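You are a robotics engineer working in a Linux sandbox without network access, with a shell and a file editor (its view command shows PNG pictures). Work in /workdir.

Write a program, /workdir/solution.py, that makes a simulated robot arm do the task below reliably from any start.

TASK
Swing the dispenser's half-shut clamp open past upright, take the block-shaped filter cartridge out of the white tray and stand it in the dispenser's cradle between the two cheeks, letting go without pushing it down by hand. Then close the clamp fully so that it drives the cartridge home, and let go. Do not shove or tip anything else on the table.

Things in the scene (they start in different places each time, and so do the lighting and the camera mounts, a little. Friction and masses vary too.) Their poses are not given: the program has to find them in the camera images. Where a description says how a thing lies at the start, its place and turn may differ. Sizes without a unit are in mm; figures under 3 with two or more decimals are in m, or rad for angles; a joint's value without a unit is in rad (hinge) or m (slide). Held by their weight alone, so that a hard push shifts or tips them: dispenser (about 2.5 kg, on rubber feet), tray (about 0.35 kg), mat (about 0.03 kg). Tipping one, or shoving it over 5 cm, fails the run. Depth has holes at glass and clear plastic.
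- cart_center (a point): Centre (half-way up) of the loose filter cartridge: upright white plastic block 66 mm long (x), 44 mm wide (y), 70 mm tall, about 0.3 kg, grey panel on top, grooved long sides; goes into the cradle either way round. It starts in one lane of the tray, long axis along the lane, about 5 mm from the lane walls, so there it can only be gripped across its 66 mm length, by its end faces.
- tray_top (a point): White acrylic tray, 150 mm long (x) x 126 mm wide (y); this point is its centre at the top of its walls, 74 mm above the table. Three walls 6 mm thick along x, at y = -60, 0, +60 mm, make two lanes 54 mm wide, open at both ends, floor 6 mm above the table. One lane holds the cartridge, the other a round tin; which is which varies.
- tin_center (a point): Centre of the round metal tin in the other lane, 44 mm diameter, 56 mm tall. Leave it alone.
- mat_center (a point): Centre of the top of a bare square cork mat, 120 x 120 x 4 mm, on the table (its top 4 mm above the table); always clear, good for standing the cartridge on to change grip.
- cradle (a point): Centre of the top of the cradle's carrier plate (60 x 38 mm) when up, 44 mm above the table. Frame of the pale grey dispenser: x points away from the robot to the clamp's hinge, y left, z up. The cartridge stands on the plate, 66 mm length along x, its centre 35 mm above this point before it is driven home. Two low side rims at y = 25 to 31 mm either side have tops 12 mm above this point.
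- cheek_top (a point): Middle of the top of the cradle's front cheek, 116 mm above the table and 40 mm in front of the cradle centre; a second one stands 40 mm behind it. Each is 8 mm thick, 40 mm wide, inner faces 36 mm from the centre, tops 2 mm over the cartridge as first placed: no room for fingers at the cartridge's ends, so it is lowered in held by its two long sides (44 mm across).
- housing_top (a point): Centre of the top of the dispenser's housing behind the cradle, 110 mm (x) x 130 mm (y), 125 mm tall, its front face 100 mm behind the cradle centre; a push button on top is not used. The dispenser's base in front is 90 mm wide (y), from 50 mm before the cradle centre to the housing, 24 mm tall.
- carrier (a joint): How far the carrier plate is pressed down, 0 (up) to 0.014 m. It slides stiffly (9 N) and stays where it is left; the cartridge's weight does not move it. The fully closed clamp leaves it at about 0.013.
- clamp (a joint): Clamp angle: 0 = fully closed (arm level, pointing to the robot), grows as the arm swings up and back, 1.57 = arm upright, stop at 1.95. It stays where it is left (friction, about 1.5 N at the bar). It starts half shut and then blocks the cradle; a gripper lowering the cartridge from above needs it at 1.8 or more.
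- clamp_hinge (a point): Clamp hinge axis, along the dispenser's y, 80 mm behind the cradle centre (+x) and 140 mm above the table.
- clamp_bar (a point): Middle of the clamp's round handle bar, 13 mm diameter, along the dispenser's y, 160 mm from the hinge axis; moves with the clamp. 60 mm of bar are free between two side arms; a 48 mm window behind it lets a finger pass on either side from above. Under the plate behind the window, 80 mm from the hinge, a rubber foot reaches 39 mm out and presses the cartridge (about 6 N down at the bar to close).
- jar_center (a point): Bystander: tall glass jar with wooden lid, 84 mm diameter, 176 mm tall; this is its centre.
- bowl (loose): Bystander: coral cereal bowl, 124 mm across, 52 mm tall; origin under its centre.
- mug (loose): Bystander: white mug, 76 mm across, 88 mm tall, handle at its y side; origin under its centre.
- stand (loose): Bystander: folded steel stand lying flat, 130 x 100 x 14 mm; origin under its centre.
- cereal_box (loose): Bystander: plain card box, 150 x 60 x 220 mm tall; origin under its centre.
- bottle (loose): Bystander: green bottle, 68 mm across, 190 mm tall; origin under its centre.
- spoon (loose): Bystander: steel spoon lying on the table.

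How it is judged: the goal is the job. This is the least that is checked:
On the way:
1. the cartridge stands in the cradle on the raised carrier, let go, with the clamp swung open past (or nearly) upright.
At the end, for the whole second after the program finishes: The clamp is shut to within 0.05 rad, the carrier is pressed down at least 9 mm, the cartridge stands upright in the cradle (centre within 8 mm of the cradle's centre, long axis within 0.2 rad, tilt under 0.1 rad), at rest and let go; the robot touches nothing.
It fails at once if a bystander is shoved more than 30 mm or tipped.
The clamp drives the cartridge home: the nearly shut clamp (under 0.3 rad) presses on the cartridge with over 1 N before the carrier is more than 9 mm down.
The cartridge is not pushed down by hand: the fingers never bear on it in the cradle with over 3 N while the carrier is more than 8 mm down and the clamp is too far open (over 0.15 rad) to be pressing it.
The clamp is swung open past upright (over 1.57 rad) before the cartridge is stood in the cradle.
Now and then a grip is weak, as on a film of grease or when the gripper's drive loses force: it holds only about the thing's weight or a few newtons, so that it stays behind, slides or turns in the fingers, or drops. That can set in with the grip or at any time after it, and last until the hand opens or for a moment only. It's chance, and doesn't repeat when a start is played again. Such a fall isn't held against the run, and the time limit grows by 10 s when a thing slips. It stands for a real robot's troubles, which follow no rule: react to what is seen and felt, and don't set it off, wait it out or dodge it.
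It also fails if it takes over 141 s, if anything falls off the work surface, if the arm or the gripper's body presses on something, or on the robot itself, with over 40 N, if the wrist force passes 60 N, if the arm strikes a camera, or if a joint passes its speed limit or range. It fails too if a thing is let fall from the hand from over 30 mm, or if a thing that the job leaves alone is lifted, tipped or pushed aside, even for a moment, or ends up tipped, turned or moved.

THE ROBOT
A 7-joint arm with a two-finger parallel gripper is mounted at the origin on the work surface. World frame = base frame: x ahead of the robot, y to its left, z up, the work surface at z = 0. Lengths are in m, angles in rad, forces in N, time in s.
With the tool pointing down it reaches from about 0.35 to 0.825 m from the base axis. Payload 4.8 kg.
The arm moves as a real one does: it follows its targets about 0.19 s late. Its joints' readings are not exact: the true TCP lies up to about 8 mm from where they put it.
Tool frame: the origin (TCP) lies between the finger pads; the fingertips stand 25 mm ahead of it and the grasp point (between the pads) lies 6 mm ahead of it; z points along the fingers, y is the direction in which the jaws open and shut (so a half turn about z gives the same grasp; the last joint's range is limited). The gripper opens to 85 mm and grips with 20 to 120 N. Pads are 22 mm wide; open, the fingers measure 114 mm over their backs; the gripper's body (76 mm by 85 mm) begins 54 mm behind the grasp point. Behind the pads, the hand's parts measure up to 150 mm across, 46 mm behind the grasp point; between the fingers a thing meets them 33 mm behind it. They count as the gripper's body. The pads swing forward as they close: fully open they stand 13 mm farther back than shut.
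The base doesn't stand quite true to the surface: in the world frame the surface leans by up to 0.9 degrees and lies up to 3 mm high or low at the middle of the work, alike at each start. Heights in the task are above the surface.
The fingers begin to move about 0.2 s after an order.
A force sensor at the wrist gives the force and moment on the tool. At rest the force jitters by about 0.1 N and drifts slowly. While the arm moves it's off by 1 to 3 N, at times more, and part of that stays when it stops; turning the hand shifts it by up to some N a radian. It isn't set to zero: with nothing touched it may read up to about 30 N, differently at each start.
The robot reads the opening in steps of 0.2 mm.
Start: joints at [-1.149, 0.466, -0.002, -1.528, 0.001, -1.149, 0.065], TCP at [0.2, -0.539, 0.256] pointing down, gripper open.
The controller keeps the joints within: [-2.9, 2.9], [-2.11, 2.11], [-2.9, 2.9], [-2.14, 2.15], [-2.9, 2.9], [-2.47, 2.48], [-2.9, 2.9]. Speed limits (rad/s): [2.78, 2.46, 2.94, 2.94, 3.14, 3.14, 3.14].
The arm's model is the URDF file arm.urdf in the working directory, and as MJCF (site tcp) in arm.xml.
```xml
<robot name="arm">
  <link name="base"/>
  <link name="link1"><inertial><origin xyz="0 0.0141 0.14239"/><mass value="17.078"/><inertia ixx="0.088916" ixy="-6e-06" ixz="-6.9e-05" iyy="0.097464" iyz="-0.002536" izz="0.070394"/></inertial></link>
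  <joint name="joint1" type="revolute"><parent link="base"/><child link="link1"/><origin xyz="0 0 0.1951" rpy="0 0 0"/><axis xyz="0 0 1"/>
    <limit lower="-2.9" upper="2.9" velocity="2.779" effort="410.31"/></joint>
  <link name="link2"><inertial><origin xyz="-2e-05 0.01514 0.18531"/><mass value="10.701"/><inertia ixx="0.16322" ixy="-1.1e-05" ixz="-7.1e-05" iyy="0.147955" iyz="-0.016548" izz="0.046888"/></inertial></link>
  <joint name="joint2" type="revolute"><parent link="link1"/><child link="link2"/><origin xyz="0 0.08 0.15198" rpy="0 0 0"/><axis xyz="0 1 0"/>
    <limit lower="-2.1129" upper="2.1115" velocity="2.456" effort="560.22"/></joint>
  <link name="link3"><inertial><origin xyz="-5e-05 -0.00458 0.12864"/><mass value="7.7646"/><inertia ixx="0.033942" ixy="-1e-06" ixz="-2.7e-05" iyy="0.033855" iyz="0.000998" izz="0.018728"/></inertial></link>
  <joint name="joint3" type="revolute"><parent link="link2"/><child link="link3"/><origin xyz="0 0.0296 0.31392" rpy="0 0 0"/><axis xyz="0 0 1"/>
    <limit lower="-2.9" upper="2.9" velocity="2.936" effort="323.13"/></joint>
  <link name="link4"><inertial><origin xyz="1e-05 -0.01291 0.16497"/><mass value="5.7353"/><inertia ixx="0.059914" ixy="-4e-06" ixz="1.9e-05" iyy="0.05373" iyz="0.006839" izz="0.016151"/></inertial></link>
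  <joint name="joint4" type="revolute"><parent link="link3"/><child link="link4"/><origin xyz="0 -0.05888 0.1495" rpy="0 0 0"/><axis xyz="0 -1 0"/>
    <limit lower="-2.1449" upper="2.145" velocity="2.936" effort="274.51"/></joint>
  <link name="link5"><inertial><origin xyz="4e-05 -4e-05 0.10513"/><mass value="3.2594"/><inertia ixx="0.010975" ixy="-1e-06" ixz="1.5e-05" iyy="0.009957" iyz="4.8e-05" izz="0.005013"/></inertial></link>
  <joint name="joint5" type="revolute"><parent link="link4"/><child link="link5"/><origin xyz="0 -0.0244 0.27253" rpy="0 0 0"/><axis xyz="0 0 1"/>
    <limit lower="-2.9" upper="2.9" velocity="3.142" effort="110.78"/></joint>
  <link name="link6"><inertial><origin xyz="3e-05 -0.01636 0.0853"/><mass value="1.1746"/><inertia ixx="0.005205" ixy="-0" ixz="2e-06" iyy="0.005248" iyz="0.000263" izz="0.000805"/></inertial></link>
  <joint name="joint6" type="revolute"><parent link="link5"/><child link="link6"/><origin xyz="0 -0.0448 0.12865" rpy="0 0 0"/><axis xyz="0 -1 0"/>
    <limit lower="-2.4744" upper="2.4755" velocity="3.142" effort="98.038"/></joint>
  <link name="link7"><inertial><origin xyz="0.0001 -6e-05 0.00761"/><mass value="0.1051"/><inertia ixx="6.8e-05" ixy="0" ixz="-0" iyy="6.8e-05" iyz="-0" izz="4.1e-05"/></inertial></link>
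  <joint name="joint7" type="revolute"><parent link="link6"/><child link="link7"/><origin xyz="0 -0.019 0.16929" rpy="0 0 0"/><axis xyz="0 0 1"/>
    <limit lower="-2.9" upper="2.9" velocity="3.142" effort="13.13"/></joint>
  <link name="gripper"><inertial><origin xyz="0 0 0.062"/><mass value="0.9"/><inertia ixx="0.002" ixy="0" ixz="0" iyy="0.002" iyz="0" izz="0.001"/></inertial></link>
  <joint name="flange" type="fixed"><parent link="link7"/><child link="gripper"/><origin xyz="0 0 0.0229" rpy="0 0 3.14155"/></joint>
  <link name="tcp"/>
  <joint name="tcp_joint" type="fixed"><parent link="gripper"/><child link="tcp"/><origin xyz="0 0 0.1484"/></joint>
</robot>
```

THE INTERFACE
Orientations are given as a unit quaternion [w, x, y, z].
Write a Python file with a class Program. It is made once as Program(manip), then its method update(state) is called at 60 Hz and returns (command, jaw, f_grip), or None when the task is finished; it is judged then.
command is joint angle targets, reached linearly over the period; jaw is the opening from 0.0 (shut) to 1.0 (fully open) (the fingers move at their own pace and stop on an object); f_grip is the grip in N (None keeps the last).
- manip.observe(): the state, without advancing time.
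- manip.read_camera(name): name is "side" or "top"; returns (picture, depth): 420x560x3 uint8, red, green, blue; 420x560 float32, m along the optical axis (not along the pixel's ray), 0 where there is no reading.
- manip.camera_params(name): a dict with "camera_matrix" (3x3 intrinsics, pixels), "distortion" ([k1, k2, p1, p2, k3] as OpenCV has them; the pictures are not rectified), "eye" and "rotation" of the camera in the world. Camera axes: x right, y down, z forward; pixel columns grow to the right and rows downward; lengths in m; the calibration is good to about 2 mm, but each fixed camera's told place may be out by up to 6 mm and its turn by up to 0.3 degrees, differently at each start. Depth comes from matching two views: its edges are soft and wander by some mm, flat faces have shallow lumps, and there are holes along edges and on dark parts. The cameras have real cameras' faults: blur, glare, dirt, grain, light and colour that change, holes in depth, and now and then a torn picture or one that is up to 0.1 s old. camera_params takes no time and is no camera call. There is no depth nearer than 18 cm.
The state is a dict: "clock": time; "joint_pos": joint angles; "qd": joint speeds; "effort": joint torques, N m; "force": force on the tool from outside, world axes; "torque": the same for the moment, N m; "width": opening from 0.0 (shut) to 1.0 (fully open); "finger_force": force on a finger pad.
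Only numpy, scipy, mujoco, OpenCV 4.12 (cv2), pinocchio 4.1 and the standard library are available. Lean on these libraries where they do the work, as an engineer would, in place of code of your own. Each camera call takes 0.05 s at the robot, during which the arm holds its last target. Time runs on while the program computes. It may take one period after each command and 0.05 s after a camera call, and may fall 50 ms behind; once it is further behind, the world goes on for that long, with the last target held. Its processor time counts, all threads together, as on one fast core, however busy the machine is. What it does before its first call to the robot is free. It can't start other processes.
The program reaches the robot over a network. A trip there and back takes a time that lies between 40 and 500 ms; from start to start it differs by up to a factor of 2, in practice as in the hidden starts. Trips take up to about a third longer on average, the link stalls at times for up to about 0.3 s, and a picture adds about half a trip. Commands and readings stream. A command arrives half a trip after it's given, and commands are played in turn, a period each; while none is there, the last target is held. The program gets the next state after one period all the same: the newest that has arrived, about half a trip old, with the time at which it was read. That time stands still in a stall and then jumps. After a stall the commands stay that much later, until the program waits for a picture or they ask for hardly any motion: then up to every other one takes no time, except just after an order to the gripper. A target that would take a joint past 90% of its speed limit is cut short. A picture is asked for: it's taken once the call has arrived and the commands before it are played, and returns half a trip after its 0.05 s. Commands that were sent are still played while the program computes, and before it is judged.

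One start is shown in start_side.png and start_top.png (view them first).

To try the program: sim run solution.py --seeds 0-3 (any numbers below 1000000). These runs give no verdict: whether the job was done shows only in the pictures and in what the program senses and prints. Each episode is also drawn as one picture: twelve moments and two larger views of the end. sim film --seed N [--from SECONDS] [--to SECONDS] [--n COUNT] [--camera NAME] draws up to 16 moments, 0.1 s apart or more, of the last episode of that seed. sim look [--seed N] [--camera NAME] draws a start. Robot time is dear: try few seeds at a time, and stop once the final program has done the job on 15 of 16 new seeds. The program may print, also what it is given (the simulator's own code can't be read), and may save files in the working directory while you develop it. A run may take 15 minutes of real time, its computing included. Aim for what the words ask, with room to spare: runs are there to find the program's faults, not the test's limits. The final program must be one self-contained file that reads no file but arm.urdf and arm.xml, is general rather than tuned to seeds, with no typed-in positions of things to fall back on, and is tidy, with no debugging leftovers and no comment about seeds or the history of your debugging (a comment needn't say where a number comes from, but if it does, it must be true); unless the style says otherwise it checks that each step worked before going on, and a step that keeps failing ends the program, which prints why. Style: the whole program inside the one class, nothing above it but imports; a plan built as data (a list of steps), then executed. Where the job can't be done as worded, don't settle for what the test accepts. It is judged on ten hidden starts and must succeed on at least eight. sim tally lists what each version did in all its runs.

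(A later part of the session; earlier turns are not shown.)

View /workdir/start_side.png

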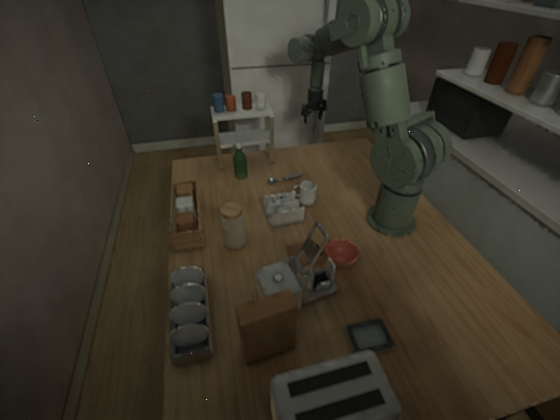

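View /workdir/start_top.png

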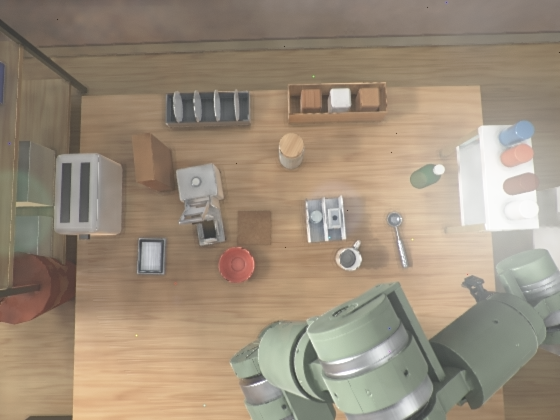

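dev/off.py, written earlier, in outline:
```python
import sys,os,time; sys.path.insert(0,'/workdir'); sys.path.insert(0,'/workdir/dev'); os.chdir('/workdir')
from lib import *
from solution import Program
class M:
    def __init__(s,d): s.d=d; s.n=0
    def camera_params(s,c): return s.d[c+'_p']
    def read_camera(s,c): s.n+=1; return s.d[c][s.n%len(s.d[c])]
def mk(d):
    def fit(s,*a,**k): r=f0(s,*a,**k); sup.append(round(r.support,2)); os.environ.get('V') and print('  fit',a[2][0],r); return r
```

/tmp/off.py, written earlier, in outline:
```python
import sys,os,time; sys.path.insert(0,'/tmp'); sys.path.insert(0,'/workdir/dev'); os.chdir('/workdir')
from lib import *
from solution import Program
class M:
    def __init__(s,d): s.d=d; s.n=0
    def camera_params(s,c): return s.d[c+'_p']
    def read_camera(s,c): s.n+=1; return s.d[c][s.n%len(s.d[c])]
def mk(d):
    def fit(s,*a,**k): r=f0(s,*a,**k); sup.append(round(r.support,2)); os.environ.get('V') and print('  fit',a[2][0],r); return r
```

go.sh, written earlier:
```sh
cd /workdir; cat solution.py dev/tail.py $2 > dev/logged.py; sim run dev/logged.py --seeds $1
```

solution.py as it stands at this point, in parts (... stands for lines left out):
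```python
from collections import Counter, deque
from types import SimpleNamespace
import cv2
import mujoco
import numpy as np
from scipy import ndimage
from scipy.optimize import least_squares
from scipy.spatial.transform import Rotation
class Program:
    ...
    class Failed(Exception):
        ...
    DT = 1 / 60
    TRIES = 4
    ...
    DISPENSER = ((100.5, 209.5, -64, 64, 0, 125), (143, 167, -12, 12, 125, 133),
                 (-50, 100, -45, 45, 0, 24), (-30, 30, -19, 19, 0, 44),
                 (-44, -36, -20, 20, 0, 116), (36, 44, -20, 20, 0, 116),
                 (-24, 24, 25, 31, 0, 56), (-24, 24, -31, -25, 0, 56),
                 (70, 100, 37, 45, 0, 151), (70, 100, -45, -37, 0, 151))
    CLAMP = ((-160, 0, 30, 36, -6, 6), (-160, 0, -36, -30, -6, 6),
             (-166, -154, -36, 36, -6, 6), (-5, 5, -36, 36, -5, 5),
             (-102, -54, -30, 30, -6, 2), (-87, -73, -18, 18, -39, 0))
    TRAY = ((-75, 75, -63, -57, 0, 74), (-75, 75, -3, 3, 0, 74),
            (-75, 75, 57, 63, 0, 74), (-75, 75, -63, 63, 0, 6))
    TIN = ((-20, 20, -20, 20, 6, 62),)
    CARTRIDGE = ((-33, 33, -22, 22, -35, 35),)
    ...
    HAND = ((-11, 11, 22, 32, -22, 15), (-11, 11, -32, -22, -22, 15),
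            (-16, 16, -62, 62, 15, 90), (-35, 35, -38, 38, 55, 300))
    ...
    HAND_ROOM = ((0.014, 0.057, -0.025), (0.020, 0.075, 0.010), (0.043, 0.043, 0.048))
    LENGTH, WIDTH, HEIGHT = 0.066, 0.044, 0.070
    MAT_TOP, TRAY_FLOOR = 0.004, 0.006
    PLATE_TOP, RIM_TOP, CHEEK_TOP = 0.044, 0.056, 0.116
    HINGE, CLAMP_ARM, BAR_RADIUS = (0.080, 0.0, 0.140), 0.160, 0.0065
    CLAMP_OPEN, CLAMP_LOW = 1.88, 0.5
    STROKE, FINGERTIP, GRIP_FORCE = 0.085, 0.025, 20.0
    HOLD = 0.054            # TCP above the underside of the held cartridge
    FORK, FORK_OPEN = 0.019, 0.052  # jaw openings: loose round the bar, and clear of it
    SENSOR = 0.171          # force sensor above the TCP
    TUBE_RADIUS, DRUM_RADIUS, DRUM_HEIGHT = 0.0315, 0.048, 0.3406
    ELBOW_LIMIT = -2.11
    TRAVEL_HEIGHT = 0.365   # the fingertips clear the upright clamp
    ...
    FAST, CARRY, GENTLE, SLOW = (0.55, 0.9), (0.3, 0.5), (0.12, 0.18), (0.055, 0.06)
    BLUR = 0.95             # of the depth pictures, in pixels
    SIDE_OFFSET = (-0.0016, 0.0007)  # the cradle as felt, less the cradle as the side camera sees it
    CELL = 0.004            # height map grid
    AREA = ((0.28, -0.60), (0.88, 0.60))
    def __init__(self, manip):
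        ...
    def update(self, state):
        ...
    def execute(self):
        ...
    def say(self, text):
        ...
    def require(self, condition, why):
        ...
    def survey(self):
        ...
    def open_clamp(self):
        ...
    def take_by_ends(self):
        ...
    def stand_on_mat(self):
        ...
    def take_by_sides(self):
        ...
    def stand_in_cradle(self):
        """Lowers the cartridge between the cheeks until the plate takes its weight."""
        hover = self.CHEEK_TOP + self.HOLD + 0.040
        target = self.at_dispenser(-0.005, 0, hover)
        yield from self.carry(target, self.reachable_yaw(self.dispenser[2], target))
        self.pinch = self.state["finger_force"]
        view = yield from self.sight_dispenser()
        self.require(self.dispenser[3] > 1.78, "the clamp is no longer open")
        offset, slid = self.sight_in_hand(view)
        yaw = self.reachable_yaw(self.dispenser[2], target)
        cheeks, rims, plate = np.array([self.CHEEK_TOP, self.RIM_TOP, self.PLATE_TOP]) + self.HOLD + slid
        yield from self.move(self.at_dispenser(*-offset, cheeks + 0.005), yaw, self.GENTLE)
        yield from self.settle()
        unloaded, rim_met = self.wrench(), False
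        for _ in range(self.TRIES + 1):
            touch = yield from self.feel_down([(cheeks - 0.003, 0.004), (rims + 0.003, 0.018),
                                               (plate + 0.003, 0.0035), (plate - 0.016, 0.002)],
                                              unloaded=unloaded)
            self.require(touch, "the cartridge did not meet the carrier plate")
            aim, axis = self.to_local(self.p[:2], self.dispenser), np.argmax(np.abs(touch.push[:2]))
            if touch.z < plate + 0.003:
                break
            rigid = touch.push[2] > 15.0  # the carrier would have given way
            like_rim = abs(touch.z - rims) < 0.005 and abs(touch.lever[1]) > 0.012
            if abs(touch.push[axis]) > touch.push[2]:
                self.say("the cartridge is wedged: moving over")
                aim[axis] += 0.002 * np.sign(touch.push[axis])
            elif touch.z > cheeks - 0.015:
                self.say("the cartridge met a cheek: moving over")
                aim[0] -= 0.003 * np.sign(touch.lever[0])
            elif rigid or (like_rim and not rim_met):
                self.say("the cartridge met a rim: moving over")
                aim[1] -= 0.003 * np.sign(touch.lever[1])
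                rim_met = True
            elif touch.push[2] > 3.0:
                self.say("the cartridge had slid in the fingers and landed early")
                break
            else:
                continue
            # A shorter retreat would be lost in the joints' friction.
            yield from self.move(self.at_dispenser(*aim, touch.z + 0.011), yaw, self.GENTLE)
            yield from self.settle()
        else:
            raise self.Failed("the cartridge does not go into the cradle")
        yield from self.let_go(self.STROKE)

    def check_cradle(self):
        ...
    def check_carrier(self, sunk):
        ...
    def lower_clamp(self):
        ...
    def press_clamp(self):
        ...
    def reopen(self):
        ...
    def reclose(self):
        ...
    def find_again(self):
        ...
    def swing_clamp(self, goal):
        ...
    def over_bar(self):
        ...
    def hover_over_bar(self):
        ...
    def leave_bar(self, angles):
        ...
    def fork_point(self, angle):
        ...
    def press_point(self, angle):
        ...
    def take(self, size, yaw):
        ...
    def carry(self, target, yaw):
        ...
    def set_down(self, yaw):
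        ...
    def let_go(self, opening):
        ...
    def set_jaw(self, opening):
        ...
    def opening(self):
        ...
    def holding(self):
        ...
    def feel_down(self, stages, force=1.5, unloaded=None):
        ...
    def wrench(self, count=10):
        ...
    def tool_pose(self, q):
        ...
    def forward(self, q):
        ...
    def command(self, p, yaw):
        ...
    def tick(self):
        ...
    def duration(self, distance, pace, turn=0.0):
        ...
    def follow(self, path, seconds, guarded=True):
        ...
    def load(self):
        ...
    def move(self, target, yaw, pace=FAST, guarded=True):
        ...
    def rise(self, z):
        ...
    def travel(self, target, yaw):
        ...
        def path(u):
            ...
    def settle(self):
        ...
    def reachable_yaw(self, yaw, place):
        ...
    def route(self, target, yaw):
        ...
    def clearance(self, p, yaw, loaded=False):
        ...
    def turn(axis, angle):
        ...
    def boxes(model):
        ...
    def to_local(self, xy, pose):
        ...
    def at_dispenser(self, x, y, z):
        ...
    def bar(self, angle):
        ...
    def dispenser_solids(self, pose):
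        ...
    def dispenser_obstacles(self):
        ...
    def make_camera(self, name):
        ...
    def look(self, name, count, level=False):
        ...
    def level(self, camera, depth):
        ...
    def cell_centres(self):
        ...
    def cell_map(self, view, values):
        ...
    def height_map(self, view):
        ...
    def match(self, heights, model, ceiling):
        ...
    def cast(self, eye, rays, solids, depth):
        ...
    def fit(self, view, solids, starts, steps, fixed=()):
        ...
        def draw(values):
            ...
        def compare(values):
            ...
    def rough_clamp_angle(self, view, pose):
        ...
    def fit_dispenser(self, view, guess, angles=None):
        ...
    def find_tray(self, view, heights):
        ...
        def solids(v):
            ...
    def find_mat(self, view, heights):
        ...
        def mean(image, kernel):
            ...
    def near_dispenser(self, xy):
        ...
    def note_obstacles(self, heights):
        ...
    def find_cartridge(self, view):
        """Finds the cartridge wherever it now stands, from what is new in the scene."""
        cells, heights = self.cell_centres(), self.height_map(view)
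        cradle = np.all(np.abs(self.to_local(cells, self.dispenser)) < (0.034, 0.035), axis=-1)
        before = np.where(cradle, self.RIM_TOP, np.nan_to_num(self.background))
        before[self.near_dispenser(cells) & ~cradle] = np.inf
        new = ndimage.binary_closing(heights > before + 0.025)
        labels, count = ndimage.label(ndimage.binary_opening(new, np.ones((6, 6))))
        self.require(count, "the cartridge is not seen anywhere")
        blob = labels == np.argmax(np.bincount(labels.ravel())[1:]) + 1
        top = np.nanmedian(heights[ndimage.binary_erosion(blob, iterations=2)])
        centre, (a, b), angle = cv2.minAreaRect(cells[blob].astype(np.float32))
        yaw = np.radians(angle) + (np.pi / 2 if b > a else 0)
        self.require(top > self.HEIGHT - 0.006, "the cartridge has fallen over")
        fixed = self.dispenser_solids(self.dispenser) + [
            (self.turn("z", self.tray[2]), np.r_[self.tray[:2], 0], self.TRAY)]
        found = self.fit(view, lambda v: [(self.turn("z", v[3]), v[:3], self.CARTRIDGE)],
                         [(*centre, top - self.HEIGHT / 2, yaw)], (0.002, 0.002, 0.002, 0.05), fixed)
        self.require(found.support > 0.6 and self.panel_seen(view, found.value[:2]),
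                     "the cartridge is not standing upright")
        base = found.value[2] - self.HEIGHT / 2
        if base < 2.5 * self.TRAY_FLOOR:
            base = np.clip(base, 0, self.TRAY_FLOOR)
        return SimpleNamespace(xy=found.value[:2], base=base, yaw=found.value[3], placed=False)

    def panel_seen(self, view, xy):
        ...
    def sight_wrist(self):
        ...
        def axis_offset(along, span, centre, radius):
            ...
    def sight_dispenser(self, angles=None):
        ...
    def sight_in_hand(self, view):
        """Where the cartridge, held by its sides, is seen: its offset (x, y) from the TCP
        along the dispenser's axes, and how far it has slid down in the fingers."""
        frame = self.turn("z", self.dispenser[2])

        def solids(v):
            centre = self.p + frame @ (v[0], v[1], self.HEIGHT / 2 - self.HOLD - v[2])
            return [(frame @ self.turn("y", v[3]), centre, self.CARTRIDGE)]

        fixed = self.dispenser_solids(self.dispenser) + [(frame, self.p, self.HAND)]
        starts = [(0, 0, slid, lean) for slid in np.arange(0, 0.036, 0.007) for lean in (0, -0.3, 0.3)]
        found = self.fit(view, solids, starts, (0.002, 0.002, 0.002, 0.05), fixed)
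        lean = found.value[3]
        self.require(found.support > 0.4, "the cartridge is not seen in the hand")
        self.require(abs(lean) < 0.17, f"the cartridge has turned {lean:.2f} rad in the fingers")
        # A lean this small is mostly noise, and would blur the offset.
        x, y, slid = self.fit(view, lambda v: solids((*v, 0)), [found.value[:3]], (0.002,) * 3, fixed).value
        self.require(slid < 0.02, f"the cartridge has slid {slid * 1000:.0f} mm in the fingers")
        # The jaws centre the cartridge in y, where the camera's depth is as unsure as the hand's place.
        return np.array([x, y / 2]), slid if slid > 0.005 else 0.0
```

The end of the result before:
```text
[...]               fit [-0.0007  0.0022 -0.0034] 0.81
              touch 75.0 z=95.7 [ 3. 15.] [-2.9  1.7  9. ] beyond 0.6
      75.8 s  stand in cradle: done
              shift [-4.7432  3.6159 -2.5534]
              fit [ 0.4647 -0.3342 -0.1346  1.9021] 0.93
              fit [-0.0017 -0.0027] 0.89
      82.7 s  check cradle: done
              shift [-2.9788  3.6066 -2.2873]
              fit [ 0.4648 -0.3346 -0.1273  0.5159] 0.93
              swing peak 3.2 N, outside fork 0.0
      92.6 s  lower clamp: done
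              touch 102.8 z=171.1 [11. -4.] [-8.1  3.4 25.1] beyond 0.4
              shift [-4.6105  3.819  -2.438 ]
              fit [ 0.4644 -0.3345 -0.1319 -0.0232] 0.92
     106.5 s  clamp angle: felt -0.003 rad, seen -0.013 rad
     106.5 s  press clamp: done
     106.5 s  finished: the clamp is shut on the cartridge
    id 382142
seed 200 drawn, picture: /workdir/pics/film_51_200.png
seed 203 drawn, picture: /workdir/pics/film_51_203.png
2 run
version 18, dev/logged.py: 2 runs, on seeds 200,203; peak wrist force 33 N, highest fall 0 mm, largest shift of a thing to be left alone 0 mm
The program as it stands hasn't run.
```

```bash
cd /workdir && awk 'length>112{print FNR": "length}' solution.py; sim run solution.py --seeds 300-303; sim tally | tail -1
```

```text
seed 300: ran (111.67 s, 0.93 s of it while the program computed)
  peaks (forces smoothed over 0.04 s; joint_speed as a share of its limit): {'wrist_N': 30.35, 'joint_speed': 0.58}
  printed:
       0.0 s  survey: done
      18.7 s  open clamp: done
      27.7 s  take by the ends: done
      49.0 s  stand on mat: done
      54.2 s  take by the sides: done
      63.7 s  the cartridge met a cheek: moving over
      80.2 s  stand in cradle: done
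      87.0 s  check cradle: done
      96.7 s  lower clamp: done
     110.0 s  clamp angle: felt 0.008 rad, seen 0.003 rad
     110.0 s  press clamp: done
     110.0 s  finished: the clamp is shut on the cartridge
seed 301: ran (99.84 s, 1.0 s of it while the program computed)
  peaks (forces smoothed over 0.04 s; joint_speed as a share of its limit): {'wrist_N': 22.77, 'joint_speed': 0.58}
  printed:
       0.0 s  survey: done
      16.4 s  open clamp: done
      24.9 s  take by the ends: done
      46.3 s  stand on mat: done
      51.3 s  take by the sides: done
      70.0 s  stand in cradle: done
      76.1 s  check cradle: done
      85.1 s  lower clamp: done
      98.3 s  clamp angle: felt 0.001 rad, seen 0.018 rad
      98.3 s  press clamp: done
      98.3 s  finished: the clamp is shut on the cartridge
seed 302: ran (102.92 s, 0.99 s of it while the program computed)
  peaks (forces smoothed over 0.04 s; joint_speed as a share of its limit): {'wrist_N': 22.22, 'joint_speed': 0.58}
  printed:
       0.0 s  survey: done
      17.7 s  open clamp: done
      27.0 s  take by the ends: done
      48.4 s  stand on mat: done
      53.3 s  take by the sides: done
      72.8 s  stand in cradle: done
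      78.9 s  check cradle: done
      88.5 s  lower clamp: done
     101.4 s  clamp angle: felt 0.001 rad, seen 0.017 rad
     101.4 s  press clamp: done
     101.4 s  finished: the clamp is shut on the cartridge
seed 303: stopped at 151.01 s: out of time (151.01 s, 0.96 s of it while the program computed)
  peaks (forces smoothed over 0.04 s; joint_speed as a share of its limit): {'wrist_N': 33.06, 'joint_speed': 0.57}
  printed:
       0.0 s  survey: done
      19.1 s  open clamp: done
      27.3 s  take by the ends: done
      48.8 s  stand on mat: done
      54.0 s  take by the sides: done
      55.0 s  stand in cradle: the cartridge slipped out of the fingers
      73.3 s  take by the sides: the jaws closed to 53 mm
      91.6 s  take by the sides: the jaws closed to 53 mm
     110.0 s  take by the sides: the jaws closed to 57 mm
     128.4 s  take by the sides: done
     137.9 s  the cartridge met a cheek: moving over
     143.8 s  the cartridge met a cheek: moving over
seed 300 drawn, picture: /workdir/pics/film_55_300.png
seed 301 drawn, picture: /workdir/pics/film_55_301.png
seed 302 drawn, picture: /workdir/pics/film_55_302.png
seed 303 drawn, picture: /workdir/pics/film_55_303.png
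4 run
version 19, solution.py as it stands: 4 runs, on seeds 300-303; peak wrist force 33 N, highest fall 0 mm, largest shift of a thing to be left alone 0 mm
```

```bash
cd /workdir && sim film --seed 303 --from 52 --to 76 --n 16; sim film --seed 303 --from 60 --to 118 --n 4 --camera top; sim film --help
```

View /workdir/pics/film_55_303.png

```text
picture: /workdir/pics/part_5_303.png
picture: /workdir/pics/part_6_303.png
usage: sim film [-h] [--seed SEED] [--from START] [--to STOP] [--n N]
                [--camera CAMERA]

options:
  -h, --help       show this help message and exit
  --seed SEED
  --from START
  --to STOP
  --n N
  --camera CAMERA
```

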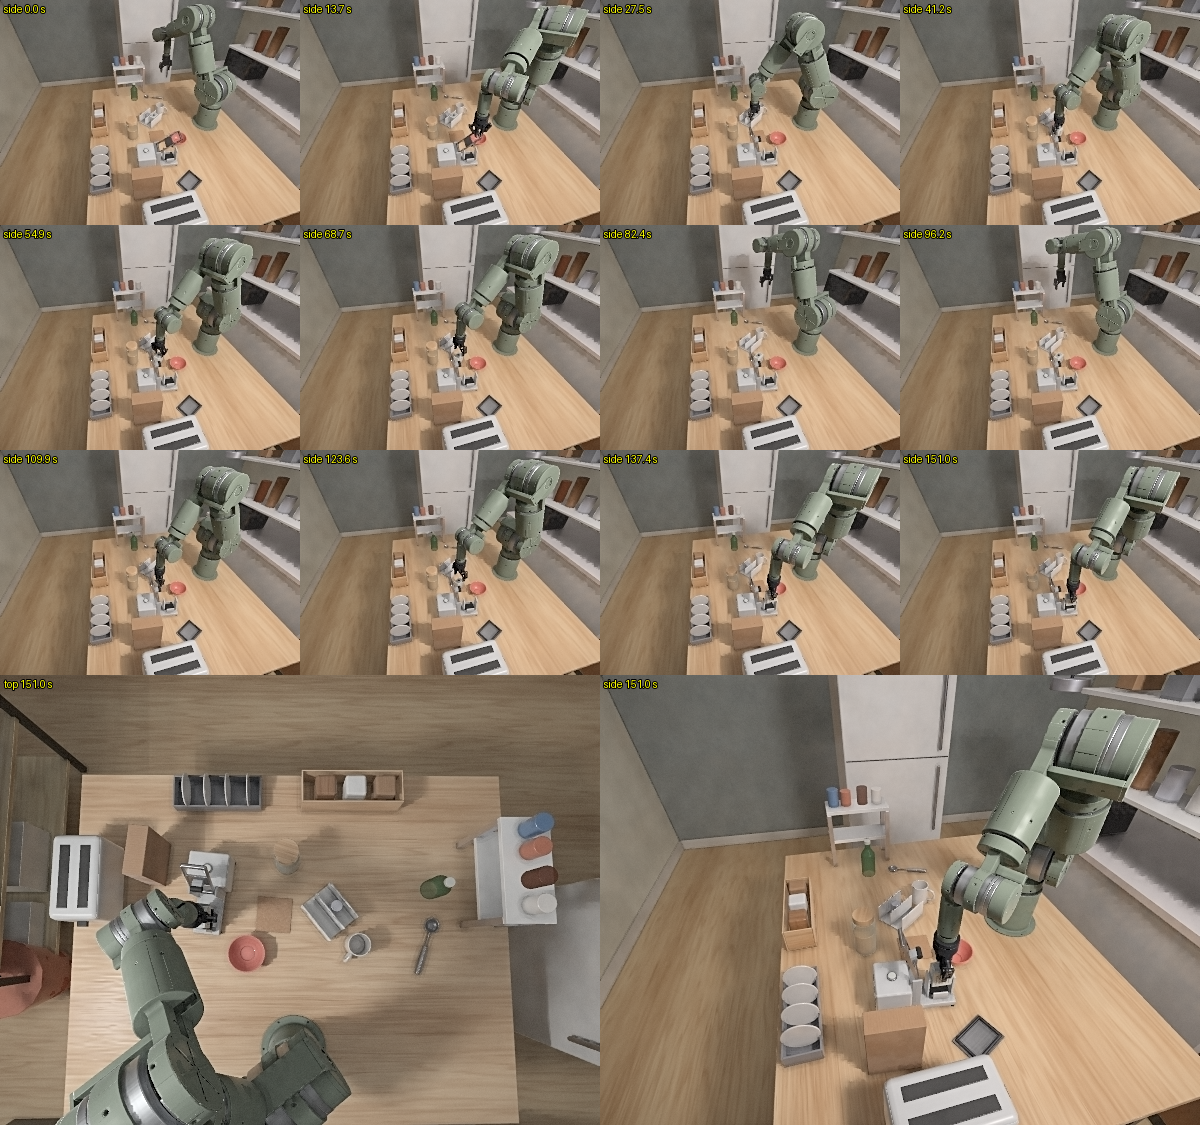

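View /workdir/pics/part_6_303.png

```bash
cd /workdir && cat dev/drop.py; sim film --seed 303 --from 71 --to 74 --n 4;  sim film --seed 303 --from 136 --to 151 --n 4
```

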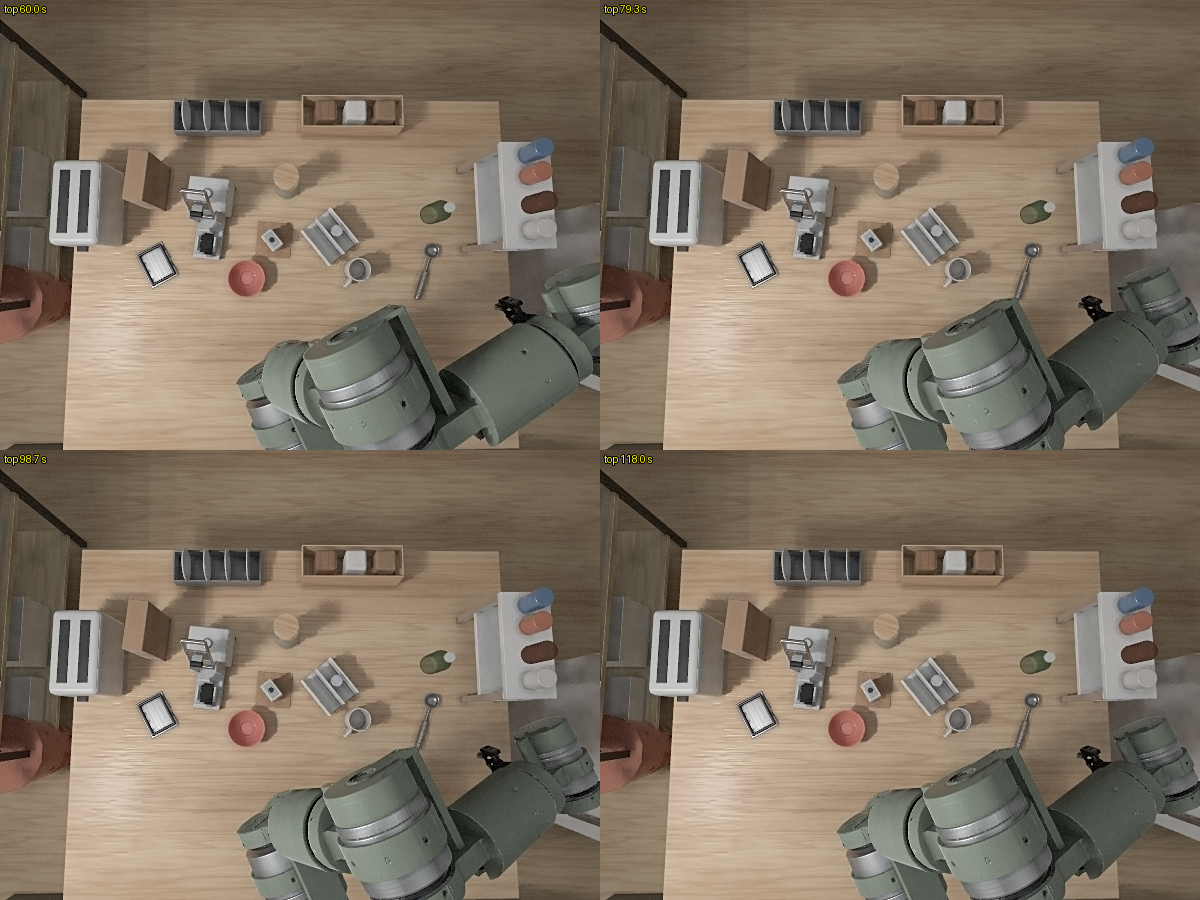

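```text

Logged=Program
class Program(Logged):
    """Development only: lets go on purpose, close above the support, to exercise the recoveries."""
    def tick(s):
        if not hasattr(s,'done'): s.done=set()
        z=s.p[2]
        if s.held==s.LENGTH and 'a' not in s.done and z>.066: s.done.add('a'); s.jaw=.074; s.n=0
        if s.held==s.WIDTH and 'b' not in s.done and z>.064 and s.id%2: s.done.add('b'); s.jaw=.052; s.n=0
        if s.held==s.WIDTH and 'b' not in s.done and z<.104 and s.near_dispenser(s.p[:2]): s.done.add('b'); s.jaw=.047; s.n=0
        if hasattr(s,'n'):
            s.n+=1
            if s.n==60 and s.held: s.jaw=0.
        yield from Logged.tick(s)
picture: /workdir/pics/part_7_303.png
picture: /workdir/pics/part_8_303.png
```

```bash
cd /workdir && cat > dev/drop2.py <<'E'

Logged=Program
class Program(Logged):
    def tick(s):
        if not hasattr(s,'done'): s.done=set()
        if s.held==s.WIDTH and 'b' not in s.done and s.p[2]>.060: s.done.add('b'); s.jaw=.052; s.n=0; print('   true',s.p,s.yaw)
        if hasattr(s,'n'):
            s.n+=1
            if s.n==60 and s.held: s.jaw=0.
        yield from Logged.tick(s)
    def find_cartridge(s,view):
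        s.views.append({k:getattr(s,k) for k in ('dispenser','background','tray','obstacles','mat')}|dict(view=view))
        pickle.dump(s.views,open('/workdir/data/fc%d.pkl'%s.id,'wb'))
        c=Logged.find_cartridge(s,view); print('   found',c); return c
E
bash dev/go.sh 303 dev/drop2.py
```

```text
seed 303: stopped at 141.01 s: out of time (141.01 s, 0.9 s of it while the program computed)
  peaks (forces smoothed over 0.04 s; joint_speed as a share of its limit): {'wrist_N': 33.16, 'joint_speed': 0.57}
  printed:
              fit [ 0.4365  0.288  -0.1202  0.6658] 0.95
              fit [ 0.4298  0.2917 -0.1089  0.6488] 0.94
              fit [ 0.4484 -0.1183  0.6723 -0.0062  0.0307 -0.0018] 0.95
       0.0 s  survey: done
              shift [-3.2879  5.5358 -2.2995]
              shift [-4.6812  5.934  -2.3855]
              fit [ 0.4297  0.2913 -0.1068  1.8796] 0.95
              swing peak 3.9 N, outside fork 0.0
      19.1 s  open clamp: done
              shift [-0.0876  7.4787 -3.8707]
      27.2 s  take by the ends: done
              touch 47.9 z=58.2 [  0. -14.] [-5.6  3.5 26.3] beyond 0.2
      48.5 s  stand on mat: done
      53.7 s  take by the sides: done
       true [0.438  0.07   0.0604] 0.6723237997857172
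      55.5 s  stand in cradle: the cartridge slipped out of the fingers
              fit [0.4371 0.0675 0.0377 3.3875] 0.74
       found namespace(xy=array([0.4371, 0.0675]), base=np.float64(0.0026539686114750646), yaw=np.float64(3.387458784270342), placed=False)
              shift [-0.9446  6.2424 -2.5055]
      73.6 s  take by the sides: the jaws closed to 57 mm
              fit [0.4355 0.0682 0.0381 0.1042] 0.71
       found namespace(xy=array([0.4355, 0.0682]), base=np.float64(0.00314849810516879), yaw=np.float64(0.10422962149864334), placed=False)
              shift [-1.6951  6.312  -2.2859]
      91.9 s  take by the sides: the jaws closed to 57 mm
              fit [0.4365 0.0677 0.0378 0.3388] 0.86
       found namespace(xy=array([0.4365, 0.0677]), base=np.float64(0.002753326939713918), yaw=np.float64(0.3388065740654543), placed=False)
              shift [-0.2954  5.5443 -2.4135]
     110.2 s  take by the sides: the jaws closed to 48 mm
              fit [0.4347 0.0671 0.0355 0.5052] 0.98
       found namespace(xy=array([0.4347, 0.0671]), base=np.float64(0.000506679682001604), yaw=np.float64(0.5051831503151485), placed=False)
              shift [-0.4749  5.9734 -2.9666]
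     128.7 s  take by the sides: done
              shift [-3.0846  5.4364 -2.8549]
              fit [ 0.4297  0.2913 -0.1068  1.884 ] 0.95
              fit [ 0.0057  0.0038 -0.0031 -0.0046] 0.87
              fit [ 0.0057  0.0037 -0.003 ] 0.86
              touch 138.4 z=165.7 [-37.   3.] [17.3 -6.9 30.1] beyond 2.8
     138.4 s  the cartridge met a cheek: moving over
seed 303 drawn, picture: /workdir/pics/film_56_303.png
1 run
```

```bash
cd /workdir && ls data/fc*; cat > dev/fc.py <<'E'
from off import *
import pickle,glob
V=pickle.load(open(glob.glob('/workdir/data/fc*.pkl')[0],'rb'))
ims=[]
for d in V:
    p=Program(M(load(0))); p.__dict__.update(d); v=d['view']
    f0=Program.fit
    def fit(s,view,solids,starts,*a,**k):
        r=f0(s,view,solids,starts,*a,**k); print('start',np.array(starts)[0],len(starts),'->',r.value,r.value[3]%np.pi,r.support); return r
    Program.fit=fit; c=p.find_cartridge(v); Program.fit=f0
    for y in np.arange(0,3.1,.4):
        r=p.fit(v,lambda u:[(p.turn('z',u[3]),u[:3],p.CARTRIDGE)],[(*c.xy,.039,y)],(.002,.002,.002,.05)); print('    ',round(y,1),r.value,round(r.support,2))
    dd=np.linalg.norm(v.rays*((.07-v.eye[2])/v.rays[...,2])[...,None]+v.eye-np.r_[c.xy,.07],axis=-1); i,j=np.unravel_index(np.argmin(dd),dd.shape)
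    w=np.s_[i-25:i+25,j-25:j+25]; z=v.points[...,2][w]
    im=cv2.applyColorMap(np.clip(np.nan_to_num(z)/.09*255,0,255).astype(np.uint8),cv2.COLORMAP_TURBO); im[np.isnan(z)]=0
    ims.append(cv2.resize(np.vstack([im,v.pictures.mean(0)[w][...,::-1].astype(np.uint8)]),None,fx=7,fy=7,interpolation=cv2.INTER_NEAREST))
cv2.imwrite('dev/pics/wr.png',np.hstack(ims))
E
python dev/fc.py
```

View /workdir/dev/pics/wr.png

```text
data/fc370975.pkl
start [0.44   0.068  0.0376 3.1416] 1 -> [0.4371 0.0675 0.0377 3.3875] 0.24586613068054897 0.7428571428571429
     0.0 [0.4372 0.0674 0.0376 0.1789] 0.72
     0.4 [0.4358 0.0681 0.0375 0.687 ] 0.97
     0.8 [0.4357 0.068  0.0374 0.6927] 0.96
     1.2 [0.4357 0.0679 0.0376 0.7342] 0.96
     1.6 [0.4361 0.0676 0.0371 1.4525] 0.65
     2.0 [0.438  0.0669 0.037  1.6632] 0.63
     2.4 [0.4356 0.0671 0.0372 2.7785] 0.63
     2.8 [0.4366 0.0683 0.0375 2.9949] 0.68
start [0.436  0.068  0.0381 0.    ] 1 -> [0.4355 0.0682 0.0381 0.1042] 0.10422962149864334 0.7108843537414966
     0.0 [0.4355 0.0683 0.0383 0.1003] 0.71
     0.4 [0.4352 0.0673 0.0384 0.6995] 0.95
     0.8 [0.4351 0.0673 0.0385 0.7121] 0.96
     1.2 [0.4348 0.0675 0.0381 0.7484] 0.97
     1.6 [0.4359 0.066  0.038  1.3037] 0.7
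     2.0 [0.4353 0.0658 0.038  1.5849] 0.65
     2.4 [0.4357 0.0662 0.0374 2.4506] 0.53
     2.8 [0.4358 0.0667 0.0378 2.9734] 0.64
start [0.436 0.068 0.038 0.   ] 1 -> [0.4365 0.0677 0.0378 0.3388] 0.3388065740654543 0.8602941176470589
     0.0 [0.4363 0.0677 0.0377 0.4066] 0.9
     0.4 [0.4363 0.0681 0.0377 0.5568] 0.99
     0.8 [0.4362 0.0681 0.0376 0.5696] 0.97
     1.2 [0.4369 0.0678 0.0378 0.8422] 0.82
     1.6 [0.4361 0.0671 0.0375 1.4573] 0.65
     2.0 [0.4377 0.0655 0.0374 1.7048] 0.58
     2.4 [0.4376 0.0669 0.0375 2.7555] 0.65
     2.8 [0.4372 0.068  0.0375 3.0383] 0.69
start [0.436  0.066  0.0358 0.    ] 1 -> [0.4347 0.0671 0.0355 0.5052] 0.5051831503151485 0.9773584905660377
     0.0 [0.4344 0.0678 0.0354 0.4697] 0.96
     0.4 [0.4345 0.0676 0.0354 0.5297] 0.98
     0.8 [0.4345 0.0676 0.0356 0.5273] 0.99
     1.2 [0.4345 0.0667 0.0351 0.9132] 0.75
     1.6 [0.4345 0.0675 0.0351 1.3516] 0.7
     2.0 [0.4358 0.0661 0.035  1.9242] 0.56
     2.4 [0.4356 0.0675 0.0353 2.745 ] 0.66
     2.8 [0.4352 0.0678 0.0356 3.0143] 0.72
```

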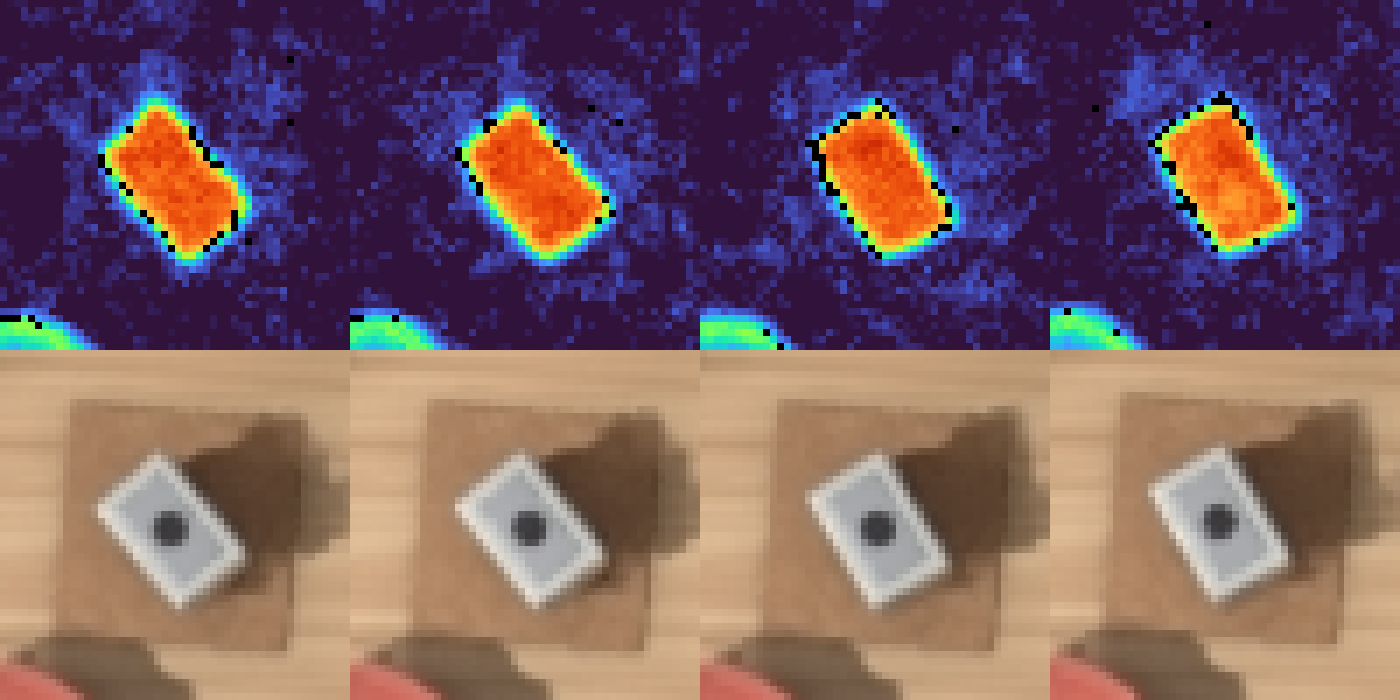

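```bash
cd /workdir && python - <<'E'
s=open('solution.py').read()
def rep(a,b):
    global s
    assert s.count(a)==1,(a,s.count(a))
    s=s.replace(a,b)
rep("""        centre, (a, b), angle = cv2.minAreaRect(cells[blob].astype(np.float32))
        yaw = np.radians(angle) + (np.pi / 2 if b > a else 0)
""","")
rep("""        found = self.fit(view, lambda v: [(self.turn("z", v[3]), v[:3], self.CARTRIDGE)],
                         [(*centre, top - self.HEIGHT / 2, yaw)], (0.002, 0.002, 0.002, 0.05), fixed)
""","""        centre = np.r_[cells[blob].mean(axis=0), top - self.HEIGHT / 2]
        starts = [np.r_[centre, yaw] for yaw in np.radians(np.arange(-90, 90, 10))]
        found = self.fit(view, lambda v: [(self.turn("z", v[3]), v[:3], self.CARTRIDGE)],
                         starts, (0.002, 0.002, 0.002, 0.05), fixed)
""")
rep("np.clip(base, 0, self.TRAY_FLOOR)","np.clip(base, self.MAT_TOP, self.TRAY_FLOOR)")
rep("return np.array([x, y / 2]), slid if slid > 0.005 else 0.0","return np.array([x, y / 2]), slid")
rep("(cheeks - 0.003, 0.004)","(cheeks - 0.004, 0.004)")
open('solution.py','w').write(s)
E
python dev/fc.py | grep start; bash dev/go.sh 303 dev/drop2.py;  bash dev/go.sh 300 | sed -n '/by the sides/,$p'
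```

```text
start [ 0.4384  0.0688  0.0376 -1.5708] 18 -> [0.4358 0.0681 0.0375 0.6904] 0.6904315851573041 0.9637681159420289
start [ 0.4354  0.0677  0.0381 -1.5708] 18 -> [0.435  0.0672 0.0385 0.7014] 0.7014288595348455 0.9607142857142857
start [ 0.4356  0.0674  0.038  -1.5708] 18 -> [0.4363 0.068  0.0376 0.5623] 0.5623457307370642 0.9885496183206107
start [ 0.4353  0.067   0.0358 -1.5708] 18 -> [0.4345 0.0677 0.0355 0.5265] 0.5264615254272121 0.9885931558935361
seed 303: ran (123.74 s, 1.23 s of it while the program computed)
  peaks (forces smoothed over 0.04 s; joint_speed as a share of its limit): {'wrist_N': 28.67, 'joint_speed': 0.58}
  printed:
              fit [ 0.4365  0.288  -0.1202  0.6658] 0.95
              fit [ 0.4298  0.2917 -0.1089  0.6488] 0.94
              fit [ 0.4484 -0.1183  0.6723 -0.0062  0.0307 -0.0018] 0.95
       0.0 s  survey: done
              shift [-3.6992  5.5337 -2.7238]
              shift [-4.4831  5.8715 -2.3713]
              fit [ 0.43    0.2913 -0.1059  1.8796] 0.95
              swing peak 3.7 N, outside fork 0.0
      19.2 s  open clamp: done
              shift [-2.0413  7.2252 -3.2891]
      27.2 s  take by the ends: done
              touch 47.8 z=58.4 [  3. -13.] [-5.7  3.2 26.5] beyond 0.2
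      48.4 s  stand on mat: done
      53.6 s  take by the sides: done
       true [0.438  0.07   0.0604] 0.6723237997857172
      55.4 s  stand in cradle: the cartridge slipped out of the fingers
              fit [0.437  0.0681 0.0366 0.7117] 0.96
       found namespace(xy=array([0.437 , 0.0681]), base=np.float64(0.004), yaw=np.float64(0.7116544324923917), placed=False)
              shift [-1.5077  6.1519 -2.8054]
      73.8 s  take by the sides: done
              shift [-3.3817  5.4927 -3.0945]
              fit [ 0.43    0.2916 -0.1091  1.8852] 0.95
              fit [ 0.0033  0.0022 -0.0003 -0.0128] 0.86
              fit [ 0.0034  0.0023 -0.0003] 0.86
              touch 92.4 z=97.3 [ 18. -19.] [-2.7 -1.   8.7] beyond 0.3
      93.1 s  stand in cradle: done
              shift [-4.4153  6.0306 -2.2114]
              fit [ 0.4301  0.2916 -0.1105  1.881 ] 0.91
              fit [ 0.002  -0.0002] 0.95
      99.3 s  check cradle: done
              shift [-3.3418  5.8931 -3.0087]
              fit [ 0.4301  0.2915 -0.1084  0.5094] 0.92
              swing peak 2.8 N, outside fork 0.0
     108.5 s  lower clamp: done
              touch 118.6 z=170.6 [7. 3.] [-2.4 -1.3 19.1] beyond 0.5
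              shift [-2.9745  5.1849 -3.1664]
              fit [ 0.4303  0.2919 -0.1114  0.0046] 0.92
     122.1 s  clamp angle: felt -0.006 rad, seen 0.013 rad
     122.1 s  press clamp: done
     122.1 s  finished: the clamp is shut on the cartridge
    id 370975
seed 303 drawn, picture: /workdir/pics/film_57_303.png
1 run
      54.3 s  take by the sides: done
              shift [-3.2966  1.8206 -0.4625]
              fit [ 0.4453  0.1726 -0.1167  1.8767] 0.96
              fit [0.0052 0.0006 0.0005 0.0041] 0.89
              fit [0.0051 0.0007 0.0003] 0.88
              touch 63.8 z=169.7 [-25.  -1.] [-0.3 -0.4  4.3] beyond 1.7
      63.8 s  the cartridge met a cheek: moving over
              touch 79.6 z=99.6 [-27. -12.] [-1.3 -2.3  8.5] beyond 0.6
      80.5 s  stand in cradle: done
              shift [-3.7709  1.0714 -0.2428]
              fit [ 0.4454  0.1728 -0.1171  1.883 ] 0.93
              fit [0.0029 0.0005] 0.97
      87.3 s  check cradle: done
              shift [-4.2757  1.4871 -0.4155]
              fit [ 0.4454  0.1721 -0.1111  0.5464] 0.93
              swing peak 3.7 N, outside fork 0.0
      97.0 s  lower clamp: done
              touch 106.2 z=173.0 [0. 3.] [-1.7 -0.6 26.3] beyond 0.5
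              shift [-5.1563  1.6482 -0.6024]
              fit [ 0.4458  0.1726 -0.1161  0.0025] 0.92
     110.3 s  clamp angle: felt 0.009 rad, seen 0.002 rad
     110.3 s  press clamp: done
     110.3 s  finished: the clamp is shut on the cartridge
    id 372970
seed 300 drawn, picture: /workdir/pics/film_58_300.png
1 run
```

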